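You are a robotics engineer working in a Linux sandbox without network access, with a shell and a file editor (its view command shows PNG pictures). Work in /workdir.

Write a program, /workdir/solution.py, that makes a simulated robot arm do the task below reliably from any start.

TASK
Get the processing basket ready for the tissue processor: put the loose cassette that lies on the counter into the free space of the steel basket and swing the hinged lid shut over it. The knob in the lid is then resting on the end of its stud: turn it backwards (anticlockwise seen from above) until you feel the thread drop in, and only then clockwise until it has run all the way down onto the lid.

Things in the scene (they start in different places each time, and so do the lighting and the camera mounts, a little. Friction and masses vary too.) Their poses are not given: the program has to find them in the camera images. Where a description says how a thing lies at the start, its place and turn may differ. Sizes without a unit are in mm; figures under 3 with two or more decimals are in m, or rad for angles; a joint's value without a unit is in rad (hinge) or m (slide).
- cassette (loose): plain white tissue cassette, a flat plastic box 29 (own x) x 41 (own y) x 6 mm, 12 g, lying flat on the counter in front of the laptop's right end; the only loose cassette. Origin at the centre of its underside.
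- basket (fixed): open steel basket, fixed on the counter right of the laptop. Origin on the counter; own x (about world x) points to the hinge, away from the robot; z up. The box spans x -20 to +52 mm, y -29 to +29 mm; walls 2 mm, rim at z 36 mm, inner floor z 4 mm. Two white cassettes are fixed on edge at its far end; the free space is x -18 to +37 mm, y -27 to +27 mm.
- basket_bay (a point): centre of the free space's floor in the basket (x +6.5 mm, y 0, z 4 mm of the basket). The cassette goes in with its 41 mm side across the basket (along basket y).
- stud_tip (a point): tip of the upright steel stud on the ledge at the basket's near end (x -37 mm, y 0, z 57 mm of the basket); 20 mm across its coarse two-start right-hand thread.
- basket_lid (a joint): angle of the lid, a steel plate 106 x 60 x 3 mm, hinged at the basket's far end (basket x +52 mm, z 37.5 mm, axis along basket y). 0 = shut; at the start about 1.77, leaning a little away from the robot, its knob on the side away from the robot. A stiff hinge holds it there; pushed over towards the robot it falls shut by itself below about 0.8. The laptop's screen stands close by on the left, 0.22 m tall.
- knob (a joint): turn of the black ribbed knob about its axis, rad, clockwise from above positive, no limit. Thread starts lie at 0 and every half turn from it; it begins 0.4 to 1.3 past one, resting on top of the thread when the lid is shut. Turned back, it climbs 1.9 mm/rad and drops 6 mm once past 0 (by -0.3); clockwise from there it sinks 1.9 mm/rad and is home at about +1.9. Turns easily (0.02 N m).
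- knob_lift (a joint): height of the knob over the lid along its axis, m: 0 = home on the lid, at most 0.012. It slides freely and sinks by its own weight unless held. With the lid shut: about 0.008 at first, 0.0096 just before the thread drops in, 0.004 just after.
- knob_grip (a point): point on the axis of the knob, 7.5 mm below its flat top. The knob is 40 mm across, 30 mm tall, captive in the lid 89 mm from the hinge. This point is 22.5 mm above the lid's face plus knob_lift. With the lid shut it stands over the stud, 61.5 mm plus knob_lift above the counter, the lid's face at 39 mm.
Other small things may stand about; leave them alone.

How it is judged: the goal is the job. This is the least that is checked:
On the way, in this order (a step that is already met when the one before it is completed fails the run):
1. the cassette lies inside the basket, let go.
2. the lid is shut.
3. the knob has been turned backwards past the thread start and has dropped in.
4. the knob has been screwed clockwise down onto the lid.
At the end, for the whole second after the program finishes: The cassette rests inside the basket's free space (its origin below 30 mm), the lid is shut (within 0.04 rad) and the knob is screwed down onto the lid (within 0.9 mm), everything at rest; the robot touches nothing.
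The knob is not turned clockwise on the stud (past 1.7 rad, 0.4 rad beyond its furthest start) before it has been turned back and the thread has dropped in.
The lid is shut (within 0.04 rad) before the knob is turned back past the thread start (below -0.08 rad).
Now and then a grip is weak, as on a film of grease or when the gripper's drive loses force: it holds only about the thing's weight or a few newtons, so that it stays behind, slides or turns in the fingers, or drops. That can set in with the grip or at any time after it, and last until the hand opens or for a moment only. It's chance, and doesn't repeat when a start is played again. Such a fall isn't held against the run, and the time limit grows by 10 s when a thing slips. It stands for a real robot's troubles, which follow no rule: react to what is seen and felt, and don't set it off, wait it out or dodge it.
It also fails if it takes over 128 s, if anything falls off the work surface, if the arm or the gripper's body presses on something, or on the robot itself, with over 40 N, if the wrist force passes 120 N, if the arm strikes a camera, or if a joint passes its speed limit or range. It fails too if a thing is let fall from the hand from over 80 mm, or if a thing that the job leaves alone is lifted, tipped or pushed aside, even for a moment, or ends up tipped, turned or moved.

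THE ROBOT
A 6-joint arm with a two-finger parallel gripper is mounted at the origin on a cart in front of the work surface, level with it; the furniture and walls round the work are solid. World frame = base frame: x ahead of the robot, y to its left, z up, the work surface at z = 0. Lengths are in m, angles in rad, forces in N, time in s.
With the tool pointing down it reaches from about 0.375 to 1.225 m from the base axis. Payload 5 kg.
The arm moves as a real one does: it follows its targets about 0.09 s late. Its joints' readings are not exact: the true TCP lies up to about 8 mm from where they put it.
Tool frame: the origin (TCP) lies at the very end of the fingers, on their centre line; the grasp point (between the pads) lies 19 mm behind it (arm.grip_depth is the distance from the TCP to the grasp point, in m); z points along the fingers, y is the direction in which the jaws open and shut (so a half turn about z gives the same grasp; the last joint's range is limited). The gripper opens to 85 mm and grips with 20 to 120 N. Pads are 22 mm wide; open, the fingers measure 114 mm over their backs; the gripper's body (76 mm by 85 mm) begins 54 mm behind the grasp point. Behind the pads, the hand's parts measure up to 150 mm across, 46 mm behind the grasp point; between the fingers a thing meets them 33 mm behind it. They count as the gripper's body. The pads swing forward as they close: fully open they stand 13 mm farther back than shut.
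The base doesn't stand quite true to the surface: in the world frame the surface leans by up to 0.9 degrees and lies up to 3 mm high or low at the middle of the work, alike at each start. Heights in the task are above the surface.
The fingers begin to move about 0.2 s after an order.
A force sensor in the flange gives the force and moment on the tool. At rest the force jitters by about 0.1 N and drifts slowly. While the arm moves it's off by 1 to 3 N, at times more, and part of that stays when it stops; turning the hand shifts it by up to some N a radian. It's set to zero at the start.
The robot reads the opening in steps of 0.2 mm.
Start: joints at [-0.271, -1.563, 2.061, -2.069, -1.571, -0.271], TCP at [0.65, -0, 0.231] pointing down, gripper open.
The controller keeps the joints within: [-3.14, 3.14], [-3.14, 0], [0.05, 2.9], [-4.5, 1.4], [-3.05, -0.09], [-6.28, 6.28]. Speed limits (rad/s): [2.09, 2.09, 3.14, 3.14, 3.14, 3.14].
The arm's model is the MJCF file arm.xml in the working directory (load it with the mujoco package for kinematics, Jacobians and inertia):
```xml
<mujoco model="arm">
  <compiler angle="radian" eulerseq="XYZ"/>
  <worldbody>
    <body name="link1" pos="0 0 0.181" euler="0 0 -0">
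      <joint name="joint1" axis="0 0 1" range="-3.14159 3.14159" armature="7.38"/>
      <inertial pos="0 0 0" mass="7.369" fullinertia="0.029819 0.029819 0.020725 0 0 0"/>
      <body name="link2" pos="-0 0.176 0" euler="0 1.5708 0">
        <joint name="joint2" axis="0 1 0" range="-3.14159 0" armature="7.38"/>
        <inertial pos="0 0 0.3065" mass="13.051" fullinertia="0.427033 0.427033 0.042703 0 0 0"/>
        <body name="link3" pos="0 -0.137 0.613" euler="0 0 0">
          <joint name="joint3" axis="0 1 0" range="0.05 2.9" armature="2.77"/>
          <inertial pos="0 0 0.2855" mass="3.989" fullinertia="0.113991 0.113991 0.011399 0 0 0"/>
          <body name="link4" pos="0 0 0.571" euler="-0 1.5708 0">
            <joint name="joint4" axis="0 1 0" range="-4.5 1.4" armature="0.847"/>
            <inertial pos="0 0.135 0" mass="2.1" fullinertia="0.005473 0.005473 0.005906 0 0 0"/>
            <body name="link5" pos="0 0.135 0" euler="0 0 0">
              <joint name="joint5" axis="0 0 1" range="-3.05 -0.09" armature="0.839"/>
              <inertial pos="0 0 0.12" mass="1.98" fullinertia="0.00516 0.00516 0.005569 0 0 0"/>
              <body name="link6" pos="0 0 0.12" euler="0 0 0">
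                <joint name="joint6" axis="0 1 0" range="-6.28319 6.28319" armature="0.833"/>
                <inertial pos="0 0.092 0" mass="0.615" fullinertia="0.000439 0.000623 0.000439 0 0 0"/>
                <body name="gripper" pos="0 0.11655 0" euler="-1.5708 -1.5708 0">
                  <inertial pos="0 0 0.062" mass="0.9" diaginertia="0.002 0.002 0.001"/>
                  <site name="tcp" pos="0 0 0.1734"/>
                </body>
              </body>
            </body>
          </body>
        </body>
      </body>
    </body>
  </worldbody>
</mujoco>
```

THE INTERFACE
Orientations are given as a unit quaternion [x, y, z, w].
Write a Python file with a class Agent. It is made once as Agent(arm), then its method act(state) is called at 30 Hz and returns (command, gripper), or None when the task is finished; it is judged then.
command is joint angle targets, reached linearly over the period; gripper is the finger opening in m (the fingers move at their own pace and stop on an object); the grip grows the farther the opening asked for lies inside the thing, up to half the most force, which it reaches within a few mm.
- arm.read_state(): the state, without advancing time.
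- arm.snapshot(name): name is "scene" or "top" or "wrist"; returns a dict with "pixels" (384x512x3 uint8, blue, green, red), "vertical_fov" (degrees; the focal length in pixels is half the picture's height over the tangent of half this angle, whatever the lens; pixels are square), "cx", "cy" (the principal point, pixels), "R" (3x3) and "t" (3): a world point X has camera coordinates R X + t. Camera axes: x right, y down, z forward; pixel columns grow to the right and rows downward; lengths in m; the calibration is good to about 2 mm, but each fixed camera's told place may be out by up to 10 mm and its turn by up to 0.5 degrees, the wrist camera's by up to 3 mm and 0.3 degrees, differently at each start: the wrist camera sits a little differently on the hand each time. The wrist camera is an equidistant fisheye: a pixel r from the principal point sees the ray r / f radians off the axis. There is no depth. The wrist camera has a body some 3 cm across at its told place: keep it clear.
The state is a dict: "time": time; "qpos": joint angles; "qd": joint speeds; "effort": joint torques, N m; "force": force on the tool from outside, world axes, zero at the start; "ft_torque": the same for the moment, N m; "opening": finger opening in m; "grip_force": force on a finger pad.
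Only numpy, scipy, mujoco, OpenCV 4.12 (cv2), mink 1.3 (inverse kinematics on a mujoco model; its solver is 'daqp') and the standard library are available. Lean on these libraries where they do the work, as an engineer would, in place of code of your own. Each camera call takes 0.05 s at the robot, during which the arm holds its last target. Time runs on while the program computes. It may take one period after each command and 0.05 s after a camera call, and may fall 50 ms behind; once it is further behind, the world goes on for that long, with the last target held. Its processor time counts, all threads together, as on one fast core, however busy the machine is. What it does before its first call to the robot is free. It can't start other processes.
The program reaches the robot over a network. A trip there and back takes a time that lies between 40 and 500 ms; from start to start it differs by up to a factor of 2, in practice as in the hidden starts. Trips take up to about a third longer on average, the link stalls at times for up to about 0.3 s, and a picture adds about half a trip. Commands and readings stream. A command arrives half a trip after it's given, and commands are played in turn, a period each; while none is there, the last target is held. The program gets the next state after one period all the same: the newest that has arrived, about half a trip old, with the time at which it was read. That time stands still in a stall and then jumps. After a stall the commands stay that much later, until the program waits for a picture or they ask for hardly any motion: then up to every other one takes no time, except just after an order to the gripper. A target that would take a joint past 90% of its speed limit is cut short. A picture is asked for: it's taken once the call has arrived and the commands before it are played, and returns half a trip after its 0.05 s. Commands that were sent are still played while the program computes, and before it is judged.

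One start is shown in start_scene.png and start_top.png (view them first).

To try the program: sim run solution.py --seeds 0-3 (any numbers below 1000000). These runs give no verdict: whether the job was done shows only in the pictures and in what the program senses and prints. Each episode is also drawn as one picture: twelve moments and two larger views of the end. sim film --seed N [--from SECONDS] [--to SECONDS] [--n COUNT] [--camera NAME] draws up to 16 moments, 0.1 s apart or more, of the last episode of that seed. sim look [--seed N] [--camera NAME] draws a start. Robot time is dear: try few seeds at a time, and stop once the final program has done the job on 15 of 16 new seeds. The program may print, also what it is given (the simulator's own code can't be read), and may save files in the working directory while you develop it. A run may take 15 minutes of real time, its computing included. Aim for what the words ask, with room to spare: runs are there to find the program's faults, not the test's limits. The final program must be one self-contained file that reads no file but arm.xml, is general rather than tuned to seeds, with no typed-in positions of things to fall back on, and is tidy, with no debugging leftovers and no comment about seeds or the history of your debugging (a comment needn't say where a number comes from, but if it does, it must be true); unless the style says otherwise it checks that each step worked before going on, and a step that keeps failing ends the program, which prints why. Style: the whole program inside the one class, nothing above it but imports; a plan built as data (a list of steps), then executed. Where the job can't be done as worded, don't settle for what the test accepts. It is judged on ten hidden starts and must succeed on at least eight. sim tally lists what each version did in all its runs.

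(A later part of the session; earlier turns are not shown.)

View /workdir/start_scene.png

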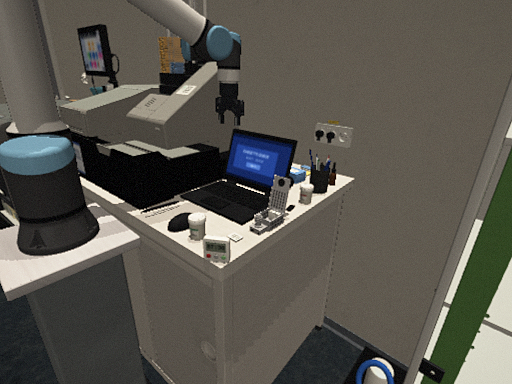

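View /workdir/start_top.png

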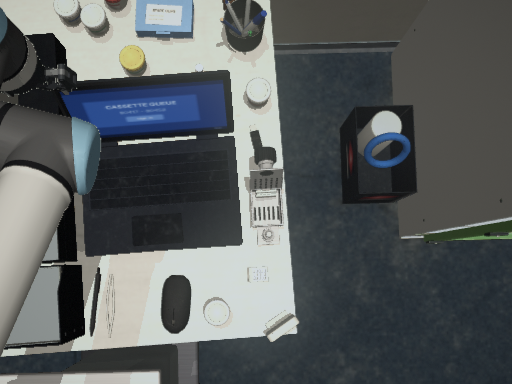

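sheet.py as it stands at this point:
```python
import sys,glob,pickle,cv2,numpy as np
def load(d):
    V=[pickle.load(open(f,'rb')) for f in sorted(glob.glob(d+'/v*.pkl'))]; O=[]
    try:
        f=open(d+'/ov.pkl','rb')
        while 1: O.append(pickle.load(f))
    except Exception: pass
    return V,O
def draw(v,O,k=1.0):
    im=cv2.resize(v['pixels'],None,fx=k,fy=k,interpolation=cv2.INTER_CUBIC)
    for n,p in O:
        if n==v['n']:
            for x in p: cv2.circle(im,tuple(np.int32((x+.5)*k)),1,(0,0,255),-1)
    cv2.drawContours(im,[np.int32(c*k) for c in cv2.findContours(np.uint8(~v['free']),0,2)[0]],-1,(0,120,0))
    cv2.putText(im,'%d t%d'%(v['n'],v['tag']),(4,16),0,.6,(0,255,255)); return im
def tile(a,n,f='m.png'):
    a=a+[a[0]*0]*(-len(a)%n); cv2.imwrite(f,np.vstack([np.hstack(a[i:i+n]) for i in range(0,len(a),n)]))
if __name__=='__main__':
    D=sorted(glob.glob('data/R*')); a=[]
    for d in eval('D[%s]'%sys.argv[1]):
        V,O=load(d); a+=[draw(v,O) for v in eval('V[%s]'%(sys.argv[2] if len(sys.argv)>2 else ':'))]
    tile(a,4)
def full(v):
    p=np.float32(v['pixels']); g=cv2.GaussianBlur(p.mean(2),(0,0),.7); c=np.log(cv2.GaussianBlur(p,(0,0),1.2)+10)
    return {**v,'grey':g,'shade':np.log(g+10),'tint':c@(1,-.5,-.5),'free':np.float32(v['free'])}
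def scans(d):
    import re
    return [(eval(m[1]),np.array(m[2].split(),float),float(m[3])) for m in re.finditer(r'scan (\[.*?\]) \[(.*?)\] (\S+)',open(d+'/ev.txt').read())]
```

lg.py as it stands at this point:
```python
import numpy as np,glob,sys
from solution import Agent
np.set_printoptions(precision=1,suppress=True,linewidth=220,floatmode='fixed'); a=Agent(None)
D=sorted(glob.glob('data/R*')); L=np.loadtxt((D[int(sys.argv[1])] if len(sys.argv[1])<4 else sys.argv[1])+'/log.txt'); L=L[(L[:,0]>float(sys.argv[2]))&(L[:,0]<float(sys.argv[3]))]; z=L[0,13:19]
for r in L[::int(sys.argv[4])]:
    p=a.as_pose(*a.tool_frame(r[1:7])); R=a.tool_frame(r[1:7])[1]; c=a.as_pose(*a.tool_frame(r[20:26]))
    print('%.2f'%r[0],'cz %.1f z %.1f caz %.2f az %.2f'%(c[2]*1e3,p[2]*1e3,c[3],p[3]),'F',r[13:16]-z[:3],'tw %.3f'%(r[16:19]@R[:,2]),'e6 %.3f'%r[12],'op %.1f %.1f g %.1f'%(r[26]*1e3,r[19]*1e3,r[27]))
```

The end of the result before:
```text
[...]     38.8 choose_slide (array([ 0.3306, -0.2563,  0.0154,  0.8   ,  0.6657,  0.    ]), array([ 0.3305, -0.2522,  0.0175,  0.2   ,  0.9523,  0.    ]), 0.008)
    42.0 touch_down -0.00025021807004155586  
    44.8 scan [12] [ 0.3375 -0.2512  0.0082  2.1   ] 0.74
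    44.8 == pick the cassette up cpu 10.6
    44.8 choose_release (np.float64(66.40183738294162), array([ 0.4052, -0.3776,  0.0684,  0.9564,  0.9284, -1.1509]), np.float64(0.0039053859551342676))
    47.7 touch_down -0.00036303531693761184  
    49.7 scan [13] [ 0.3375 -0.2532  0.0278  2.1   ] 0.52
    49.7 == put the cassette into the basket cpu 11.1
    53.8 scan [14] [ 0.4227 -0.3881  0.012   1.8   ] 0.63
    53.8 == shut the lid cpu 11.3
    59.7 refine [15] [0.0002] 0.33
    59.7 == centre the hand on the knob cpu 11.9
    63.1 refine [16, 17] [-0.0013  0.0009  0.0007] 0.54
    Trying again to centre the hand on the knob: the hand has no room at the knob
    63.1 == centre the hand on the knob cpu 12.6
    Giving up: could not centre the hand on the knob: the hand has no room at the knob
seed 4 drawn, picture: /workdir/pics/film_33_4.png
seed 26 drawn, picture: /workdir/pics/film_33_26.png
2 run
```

```bash
cd /workdir && python - <<'E'
from sheet import *
D=sorted(glob.glob('data/R*')); a=[]
for d,I in ((D[-2],(5,6,7,8)),(D[-1],(4,5,8,11,12,13,14,16))):
    V,O=load(d); a+=[draw(V[i],O) for i in I]
tile(a,4)
E
python lg.py -2 61 75.5 4 | cut -c1-110; python lg.py -1 13.8 16.6 3
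```

View /workdir/m.png

```text
61.02 cz 58.7 z 58.7 caz 1.19 az 0.88 F [0.0 0.0 0.0] tw 0.038 e6 -3.601 op 50.0 50.1 g 0.0
61.14 cz 58.7 z 58.1 caz 1.20 az 1.02 F [-1.1 -0.1  0.1] tw 0.050 e6 1.683 op 36.5 50.1 g 0.0
61.28 cz 58.7 z 58.2 caz 1.20 az 1.14 F [-0.8  0.9 -0.5] tw 0.028 e6 2.695 op 36.5 50.1 g 0.0
61.41 cz 58.7 z 58.4 caz 1.20 az 1.19 F [-2.5 -0.3 -0.7] tw 0.062 e6 2.601 op 36.5 50.1 g 0.0
61.56 cz 58.7 z 58.6 caz 1.20 az 1.20 F [-2.1 -0.9 -0.2] tw 0.046 e6 0.193 op 36.5 50.1 g 0.0
61.68 cz 58.6 z 58.7 caz 1.16 az 1.20 F [-2.2 -0.9  0.1] tw 0.052 e6 0.027 op 36.5 39.1 g 0.0
61.83 cz 58.5 z 58.8 caz 1.07 az 1.20 F [-0.5  1.4  2.0] tw 0.079 e6 0.477 op 36.5 37.0 g 28.7
61.92 cz 58.3 z 58.8 caz 0.96 az 1.20 F [0.3 2.7 2.9] tw 0.076 e6 2.005 op 36.5 37.0 g 28.7
62.09 cz 58.0 z 58.6 caz 0.85 az 1.13 F [0.5 5.6 5.6] tw 0.057 e6 2.583 op 36.5 37.0 g 29.1
62.20 cz 57.9 z 58.4 caz 0.76 az 1.05 F [-0.0  3.9  6.3] tw 0.039 e6 0.757 op 36.5 37.0 g 29.1
62.35 cz 57.8 z 58.1 caz 0.72 az 0.93 F [-0.1  4.3  5.5] tw 0.024 e6 0.114 op 36.5 37.0 g 29.0
62.49 cz 57.8 z 57.9 caz 0.72 az 0.82 F [-0.2  2.7  1.5] tw 0.042 e6 -1.472 op 36.5 37.0 g 28.7
62.59 cz 57.8 z 57.8 caz 0.72 az 0.76 F [ 0.7  3.0 -0.9] tw 0.058 e6 -2.716 op 36.5 37.0 g 28.6
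62.76 cz 57.8 z 57.8 caz 0.72 az 0.72 F [ 1.6  1.9 -0.9] tw 0.055 e6 -1.003 op 36.5 37.0 g 28.6
62.87 cz 57.8 z 57.8 caz 0.72 az 0.72 F [ 2.5  0.7 -0.8] tw 0.068 e6 -0.154 op 36.5 37.0 g 28.7
63.02 cz 57.8 z 57.8 caz 0.72 az 0.72 F [ 2.6  0.0 -0.7] tw 0.080 e6 -0.034 op 50.0 37.0 g 28.7
63.16 cz 57.8 z 57.9 caz 0.72 az 0.72 F [ 2.7 -0.2 -0.6] tw 0.067 e6 -0.046 op 50.0 37.0 g 28.7
63.29 cz 57.8 z 57.9 caz 0.72 az 0.72 F [ 2.5 -0.1 -0.7] tw 0.077 e6 -0.032 op 50.0 37.0 g 28.7
63.42 cz 58.1 z 57.8 caz 0.76 az 0.72 F [-1.0 -0.4  0.6] tw 0.034 e6 -0.001 op 50.0 47.8 g 0.0
63.56 cz 58.6 z 57.8 caz 0.88 az 0.72 F [-0.8 -0.4  0.9] tw 0.046 e6 -0.121 op 50.0 50.1 g 0.0
63.69 cz 58.7 z 58.0 caz 1.05 az 0.73 F [-0.3 -0.6  0.4] tw 0.054 e6 -2.850 op 50.0 50.1 g 0.0
63.83 cz 58.7 z 58.4 caz 1.17 az 0.79 F [ 0.2 -0.6 -0.1] tw 0.046 e6 -4.998 op 50.0 50.1 g 0.0
63.96 cz 58.7 z 58.3 caz 1.20 az 0.93 F [-0.2 -1.2  0.4] tw 0.043 e6 -1.782 op 50.0 50.1 g 0.0
64.08 cz 58.7 z 58.1 caz 1.20 az 1.08 F [-3.1  0.7 -1.1] tw 0.050 e6 3.328 op 36.5 50.1 g 0.0
64.22 cz 58.7 z 58.2 caz 1.20 az 1.17 F [-2.8 -0.1 -0.6] tw 0.042 e6 3.975 op 36.5 50.1 g 0.0
64.36 cz 58.7 z 58.5 caz 1.20 az 1.20 F [-1.9 -0.0  0.1] tw 0.049 e6 0.801 op 36.5 50.1 g 0.0
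64.47 cz 58.7 z 58.7 caz 1.18 az 1.20 F [-1.8 -0.2 -0.1] tw 0.064 e6 0.075 op 36.5 49.4 g 0.0
64.62 cz 58.6 z 58.8 caz 1.12 az 1.20 F [-0.6  2.7  2.4] tw 0.066 e6 -0.021 op 36.5 37.0 g 28.2
64.76 cz 58.4 z 58.8 caz 1.01 az 1.20 F [-0.1  3.2  2.4] tw 0.087 e6 1.611 op 36.5 37.0 g 28.3
64.89 cz 58.2 z 58.7 caz 0.91 az 1.17 F [1.3 3.2 4.5] tw 0.084 e6 3.270 op 36.5 37.0 g 28.5
65.03 cz 58.0 z 58.4 caz 0.80 az 1.08 F [-0.5  4.5  6.6] tw 0.031 e6 1.415 op 36.5 37.0 g 28.7
65.15 cz 57.8 z 58.3 caz 0.74 az 0.99 F [-0.6  5.2  6.8] tw 0.023 e6 0.249 op 36.5 37.0 g 28.7
65.29 cz 57.8 z 58.0 caz 0.72 az 0.87 F [-1.0  3.8  5.5] tw 0.018 e6 -0.441 op 36.5 37.0 g 28.5
65.42 cz 57.8 z 58.0 caz 0.72 az 0.79 F [-0.9  5.2  4.0] tw 0.034 e6 -1.187 op 36.5 37.0 g 28.4
65.56 cz 57.8 z 58.0 caz 0.72 az 0.73 F [0.5 4.0 2.9] tw 0.023 e6 -2.119 op 36.5 37.0 g 28.4
65.69 cz 57.8 z 58.0 caz 0.72 az 0.72 F [0.8 3.1 3.4] tw 0.031 e6 -0.378 op 36.5 37.0 g 28.4
65.83 cz 57.8 z 58.0 caz 0.72 az 0.72 F [1.2 1.8 3.2] tw 0.060 e6 -0.039 op 50.0 37.0 g 28.4
65.96 cz 57.8 z 58.0 caz 0.72 az 0.72 F [1.3 1.6 2.8] tw 0.052 e6 -0.025 op 50.0 37.0 g 28.4
66.09 cz 57.8 z 58.0 caz 0.72 az 0.72 F [1.7 1.8 2.7] tw 0.044 e6 -0.009 op 50.0 37.0 g 28.4
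66.22 cz 57.8 z 57.9 caz 0.72 az 0.72 F [-0.7 -0.3 -0.3] tw 0.034 e6 0.013 op 50.0 40.5 g 0.0
66.74 cz 57.7 z 57.8 caz 0.74 az 0.72 F [-0.5  0.0 -0.1] tw 0.042 e6 0.006 op 50.0 50.1 g 0.0
66.87 cz 57.4 z 57.8 caz 0.84 az 0.72 F [-0.7 -0.4 -0.4] tw 0.036 e6 -0.053 op 50.0 50.1 g 0.0
67.01 cz 57.3 z 57.8 caz 1.01 az 0.73 F [-0.4 -1.2 -0.1] tw 0.037 e6 -1.928 op 50.0 50.1 g 0.0
67.14 cz 57.3 z 57.7 caz 1.15 az 0.78 F [-0.7 -1.4  0.7] tw 0.047 e6 -4.890 op 50.0 50.1 g 0.0
67.27 cz 57.3 z 57.2 caz 1.20 az 0.89 F [-0.4 -0.6  0.1] tw 0.037 e6 -4.381 op 50.0 50.1 g 0.0
67.40 cz 57.3 z 56.7 caz 1.20 az 1.05 F [-1.7  0.8 -1.4] tw 0.031 e6 2.239 op 36.5 50.1 g 0.0
67.54 cz 57.3 z 56.8 caz 1.20 az 1.16 F [-2.8  0.6 -0.3] tw 0.044 e6 4.385 op 36.5 50.1 g 0.0
67.67 cz 57.3 z 57.1 caz 1.20 az 1.20 F [-2.2  0.2 -0.0] tw 0.051 e6 1.432 op 36.5 50.1 g 0.0
67.81 cz 57.3 z 57.2 caz 1.19 az 1.20 F [-1.8 -0.0 -0.0] tw 0.058 e6 0.092 op 36.5 50.1 g 0.0
67.94 cz 57.2 z 57.4 caz 1.14 az 1.20 F [-0.3  2.8  2.2] tw 0.078 e6 -0.033 op 36.5 37.0 g 27.7
68.07 cz 57.0 z 57.4 caz 1.04 az 1.20 F [0.1 2.5 1.8] tw 0.092 e6 0.831 op 36.5 37.0 g 28.6
68.17 cz 56.8 z 57.3 caz 0.93 az 1.19 F [-0.0  3.0  3.5] tw 0.077 e6 2.842 op 36.5 37.0 g 28.7
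68.33 cz 56.6 z 57.2 caz 0.83 az 1.11 F [-0.9  5.4  9.0] tw 0.045 e6 2.165 op 36.5 37.0 g 29.3
68.47 cz 56.4 z 57.1 caz 0.75 az 1.01 F [-2.0  7.3 11.6] tw -0.018 e6 0.365 op 36.5 37.0 g 29.5
68.59 cz 56.4 z 56.9 caz 0.72 az 0.91 F [-2.7  8.4 14.0] tw -0.029 e6 0.135 op 36.5 37.0 g 29.6
68.73 cz 56.4 z 56.9 caz 0.72 az 0.81 F [-3.0  9.1 13.8] tw -0.057 e6 -1.733 op 36.5 37.0 g 29.5
68.88 cz 56.4 z 56.9 caz 0.72 az 0.74 F [-3.2  8.3 11.9] tw -0.049 e6 -2.366 op 36.5 37.0 g 29.5
69.01 cz 56.4 z 56.9 caz 0.72 az 0.72 F [-1.2  7.5 11.6] tw -0.031 e6 -0.482 op 36.5 37.0 g 29.4
69.14 cz 56.4 z 56.9 caz 0.72 az 0.72 F [-0.5  6.1 12.0] tw -0.007 e6 0.004 op 50.0 37.0 g 29.4
69.28 cz 56.4 z 56.9 caz 0.72 az 0.72 F [-0.4  5.9 12.0] tw -0.012 e6 0.032 op 50.0 37.0 g 29.4
69.39 cz 56.4 z 56.9 caz 0.72 az 0.72 F [-0.4  6.2 11.5] tw -0.011 e6 0.053 op 50.0 37.0 g 29.4
69.53 cz 56.5 z 56.9 caz 0.73 az 0.72 F [-0.2  6.1 11.6] tw -0.010 e6 0.033 op 50.0 37.0 g 29.4
69.67 cz 57.0 z 56.5 caz 0.81 az 0.72 F [-0.6  0.1  0.3] tw 0.022 e6 0.000 op 50.0 49.9 g 0.0
69.81 cz 57.3 z 56.4 caz 0.96 az 0.72 F [-1.0  0.1  0.0] tw 0.027 e6 -1.253 op 50.0 50.1 g 0.0
69.94 cz 57.3 z 56.8 caz 1.12 az 0.75 F [-0.3 -1.1 -0.2] tw 0.040 e6 -4.397 op 50.0 50.1 g 0.0
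70.07 cz 57.3 z 57.0 caz 1.19 az 0.85 F [-0.6 -1.2 -0.9] tw 0.042 e6 -4.335 op 50.0 50.1 g 0.0
70.21 cz 57.3 z 56.7 caz 1.20 az 1.02 F [-2.5 -0.7 -0.2] tw 0.051 e6 1.356 op 36.5 50.1 g 0.0
70.33 cz 57.3 z 56.7 caz 1.20 az 1.14 F [-2.2 -1.0 -0.5] tw 0.039 e6 4.468 op 36.5 50.1 g 0.0
70.42 cz 57.3 z 56.8 caz 1.20 az 1.18 F [-2.4 -0.2 -0.3] tw 0.041 e6 3.724 op 36.5 50.1 g 0.0
70.42 cz 57.3 z 56.8 caz 1.20 az 1.18 F [-2.4 -0.2 -0.3] tw 0.041 e6 3.724 op 36.5 50.1 g 0.0
70.73 cz 57.2 z 57.3 caz 1.16 az 1.20 F [-2.0 -0.5  0.3] tw 0.053 e6 0.036 op 36.5 39.1 g 0.0
70.85 cz 57.1 z 57.4 caz 1.07 az 1.20 F [-0.8  2.3  2.2] tw 0.081 e6 -0.034 op 36.5 37.0 g 28.6
70.99 cz 56.9 z 57.4 caz 0.96 az 1.20 F [-0.8  1.8  2.2] tw 0.072 e6 0.106 op 36.5 37.0 g 28.6
71.14 cz 56.6 z 57.4 caz 0.85 az 1.19 F [0.2 2.4 4.1] tw 0.067 e6 2.620 op 36.5 37.0 g 28.7
71.27 cz 56.5 z 57.2 caz 0.76 az 1.14 F [0.4 3.7 6.6] tw 0.052 e6 2.795 op 36.5 37.0 g 29.1
71.41 cz 56.4 z 57.0 caz 0.72 az 1.04 F [-1.5  7.6 10.4] tw -0.010 e6 0.625 op 36.5 37.0 g 29.4
71.53 cz 56.4 z 56.9 caz 0.72 az 0.95 F [-1.2  7.1  8.6] tw -0.036 e6 0.202 op 36.5 37.0 g 29.3
71.66 cz 56.4 z 56.7 caz 0.72 az 0.84 F [-1.1  6.0  7.7] tw -0.045 e6 -0.969 op 36.5 37.0 g 29.0
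71.81 cz 56.4 z 56.6 caz 0.72 az 0.75 F [-0.8  4.7  3.2] tw -0.082 e6 -2.563 op 36.5 37.0 g 28.7
71.94 cz 56.4 z 56.5 caz 0.72 az 0.72 F [1.3 3.3 1.8] tw -0.046 e6 -1.057 op 36.5 37.0 g 28.6
72.06 cz 56.4 z 56.5 caz 0.72 az 0.72 F [2.1 1.9 1.6] tw -0.032 e6 -0.071 op 50.0 37.0 g 28.7
72.20 cz 56.4 z 56.5 caz 0.72 az 0.72 F [2.2 1.5 1.4] tw -0.009 e6 0.022 op 50.0 37.0 g 28.6
72.33 cz 56.4 z 56.5 caz 0.72 az 0.72 F [2.1 1.3 1.7] tw -0.010 e6 0.043 op 50.0 37.0 g 28.6
72.45 cz 56.4 z 56.5 caz 0.72 az 0.72 F [2.0 1.2 1.7] tw -0.001 e6 0.045 op 50.0 37.0 g 28.6
72.98 cz 56.4 z 56.4 caz 0.72 az 0.72 F [-0.8  0.2  0.8] tw 0.024 e6 -0.004 op 50.0 50.1 g 0.0
73.12 cz 56.6 z 56.4 caz 0.78 az 0.72 F [-1.0  0.1  0.8] tw 0.020 e6 0.001 op 50.0 50.1 g 0.0
73.25 cz 56.8 z 56.4 caz 0.92 az 0.72 F [-0.6  0.5  0.2] tw 0.034 e6 -1.060 op 50.0 50.1 g 0.0
73.38 cz 56.9 z 56.5 caz 1.09 az 0.74 F [-0.4  0.0  0.3] tw 0.025 e6 -3.386 op 50.0 50.1 g 0.0
73.52 cz 56.9 z 56.7 caz 1.18 az 0.82 F [ 0.0 -0.4 -0.3] tw 0.047 e6 -4.826 op 50.0 50.1 g 0.0
73.62 cz 56.9 z 56.5 caz 1.20 az 0.94 F [-0.3  0.5  0.7] tw 0.036 e6 -1.667 op 50.0 50.1 g 0.0
73.78 cz 56.9 z 56.2 caz 1.20 az 1.11 F [-2.3  0.9  0.6] tw 0.048 e6 4.120 op 36.5 50.1 g 0.0
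73.92 cz 56.9 z 56.5 caz 1.20 az 1.19 F [-3.2  0.7  0.2] tw 0.035 e6 3.106 op 36.5 50.1 g 0.0
74.05 cz 56.9 z 56.7 caz 1.20 az 1.20 F [-2.1  0.2 -0.1] tw 0.048 e6 0.404 op 36.5 50.1 g 0.0
74.18 cz 56.8 z 56.9 caz 1.17 az 1.20 F [-2.3  0.0 -0.0] tw 0.038 e6 0.043 op 36.5 42.9 g 0.0
74.31 cz 56.7 z 57.0 caz 1.09 az 1.20 F [-1.3  4.0  2.9] tw 0.038 e6 0.077 op 36.5 37.0 g 28.5
74.45 cz 56.5 z 56.9 caz 0.99 az 1.19 F [0.0 3.6 3.8] tw -0.009 e6 2.363 op 36.5 37.0 g 28.6
74.58 cz 56.3 z 56.8 caz 0.88 az 1.15 F [1.2 5.2 7.2] tw -0.014 e6 3.130 op 36.5 37.0 g 29.0
74.72 cz 56.1 z 56.6 caz 0.78 az 1.06 F [-1.7  7.0  9.3] tw -0.101 e6 0.991 op 36.5 37.0 g 29.2
74.80 cz 56.0 z 56.5 caz 0.76 az 0.99 F [-2.3  6.7 10.1] tw -0.118 e6 0.418 op 50.0 37.0 g 29.1
74.80 cz 56.0 z 56.5 caz 0.76 az 0.99 F [-2.3  6.7 10.1] tw -0.118 e6 0.418 op 50.0 37.0 g 29.1
75.12 cz 56.0 z 56.2 caz 0.76 az 0.81 F [0.7 3.2 0.4] tw -0.076 e6 -1.137 op 50.0 37.0 g 28.5
75.25 cz 56.0 z 56.1 caz 0.76 az 0.78 F [0.6 2.3 1.0] tw -0.060 e6 -3.414 op 50.0 37.0 g 28.6
13.83 cz 21.3 z 22.0 caz 0.75 az 0.75 F [0.0 0.0 0.0] tw -0.070 e6 0.013 op 30.0 30.1 g 0.0
13.93 cz 21.1 z 21.8 caz 0.75 az 0.75 F [-0.1  0.1 -0.1] tw -0.052 e6 -0.000 op 30.0 30.1 g 0.0
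14.04 cz 20.9 z 21.6 caz 0.75 az 0.75 F [-0.1  0.2  0.2] tw -0.055 e6 -0.001 op 30.0 30.1 g 0.1
14.14 cz 20.7 z 21.4 caz 0.75 az 0.75 F [-0.1  0.2  0.5] tw -0.049 e6 0.012 op 30.0 30.1 g 0.3
14.24 cz 20.6 z 21.2 caz 0.75 az 0.75 F [0.3 0.5 0.7] tw -0.038 e6 -0.008 op 30.0 30.1 g 0.5
14.34 cz 20.4 z 21.1 caz 0.72 az 0.75 F [0.1 0.6 0.9] tw -0.031 e6 -0.025 op 30.0 30.1 g 0.7
14.44 cz 20.2 z 20.9 caz 0.69 az 0.75 F [-0.3  0.9  2.0] tw -0.030 e6 -0.009 op 30.0 30.1 g 1.2
14.53 cz 20.0 z 20.7 caz 0.65 az 0.75 F [-0.3  0.4  2.4] tw -0.001 e6 0.869 op 30.0 30.1 g 1.4
14.65 cz 19.8 z 20.4 caz 0.62 az 0.74 F [-1.2 -0.8  2.7] tw 0.005 e6 1.721 op 30.0 30.1 g 1.4
14.75 cz 19.6 z 20.3 caz 0.59 az 0.72 F [-0.5  0.5  0.4] tw -0.070 e6 1.796 op 30.0 30.1 g 0.1
14.84 cz 19.4 z 19.9 caz 0.56 az 0.69 F [-0.8 -2.2 -0.6] tw -0.047 e6 -0.160 op 30.0 30.1 g 0.0
14.94 cz 19.2 z 19.9 caz 0.54 az 0.65 F [-0.7 -2.1 -0.5] tw -0.044 e6 -0.719 op 30.0 30.1 g 0.0
15.03 cz 19.0 z 19.8 caz 0.51 az 0.62 F [-0.2 -0.9 -1.0] tw -0.036 e6 -0.403 op 30.0 30.1 g 0.0
15.10 cz 18.8 z 19.7 caz 0.49 az 0.60 F [-0.0 -0.7 -0.6] tw -0.062 e6 -0.255 op 30.0 30.1 g 0.0
15.24 cz 18.6 z 19.4 caz 0.47 az 0.56 F [-0.4  0.9 -1.1] tw -0.050 e6 -0.115 op 30.0 30.1 g 0.0
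15.35 cz 18.4 z 19.2 caz 0.44 az 0.54 F [-0.8  0.2 -0.7] tw -0.056 e6 -0.068 op 30.0 30.1 g 0.0
15.44 cz 18.2 z 19.0 caz 0.42 az 0.51 F [-0.5  0.2 -0.2] tw -0.060 e6 -0.042 op 30.0 30.1 g 0.0
15.54 cz 18.0 z 18.8 caz 0.40 az 0.49 F [-0.8 -0.5  0.3] tw -0.065 e6 -0.015 op 30.0 30.1 g 0.0
15.64 cz 17.8 z 18.6 caz 0.39 az 0.47 F [-0.9 -0.3 -0.6] tw -0.054 e6 -0.023 op 30.0 30.1 g 0.0
15.74 cz 17.7 z 18.4 caz 0.38 az 0.45 F [-0.7  0.0 -0.1] tw -0.038 e6 -0.025 op 30.0 30.1 g 0.0
15.81 cz 17.7 z 18.3 caz 0.38 az 0.43 F [-1.0 -0.7 -0.3] tw -0.025 e6 -0.009 op 30.0 30.1 g 0.0
15.94 cz 19.1 z 18.0 caz 0.38 az 0.40 F [-1.0  0.8 -1.0] tw -0.055 e6 -0.134 op 30.0 30.1 g 0.0
16.05 cz 24.9 z 17.9 caz 0.38 az 0.39 F [-0.5  1.0 -0.9] tw -0.039 e6 -0.241 op 30.0 30.1 g 0.0
16.12 cz 34.5 z 17.8 caz 0.38 az 0.38 F [-0.6  0.2 -0.8] tw -0.035 e6 -0.191 op 30.0 30.1 g 0.0
16.21 cz 44.2 z 17.8 caz 0.39 az 0.38 F [-0.6  0.0 -1.1] tw -0.030 e6 -0.074 op 30.0 30.1 g 0.0
16.32 cz 51.7 z 19.5 caz 0.40 az 0.38 F [-0.5  0.1 -0.9] tw -0.023 e6 -0.000 op 30.0 30.1 g 0.0
16.43 cz 55.8 z 25.9 caz 0.40 az 0.38 F [-0.6  1.1 -0.7] tw -0.048 e6 0.038 op 30.0 30.1 g 0.0
16.54 cz 56.9 z 34.3 caz 0.40 az 0.38 F [-3.5 -0.3 -1.4] tw -0.050 e6 0.201 op 30.0 30.1 g 0.0
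```

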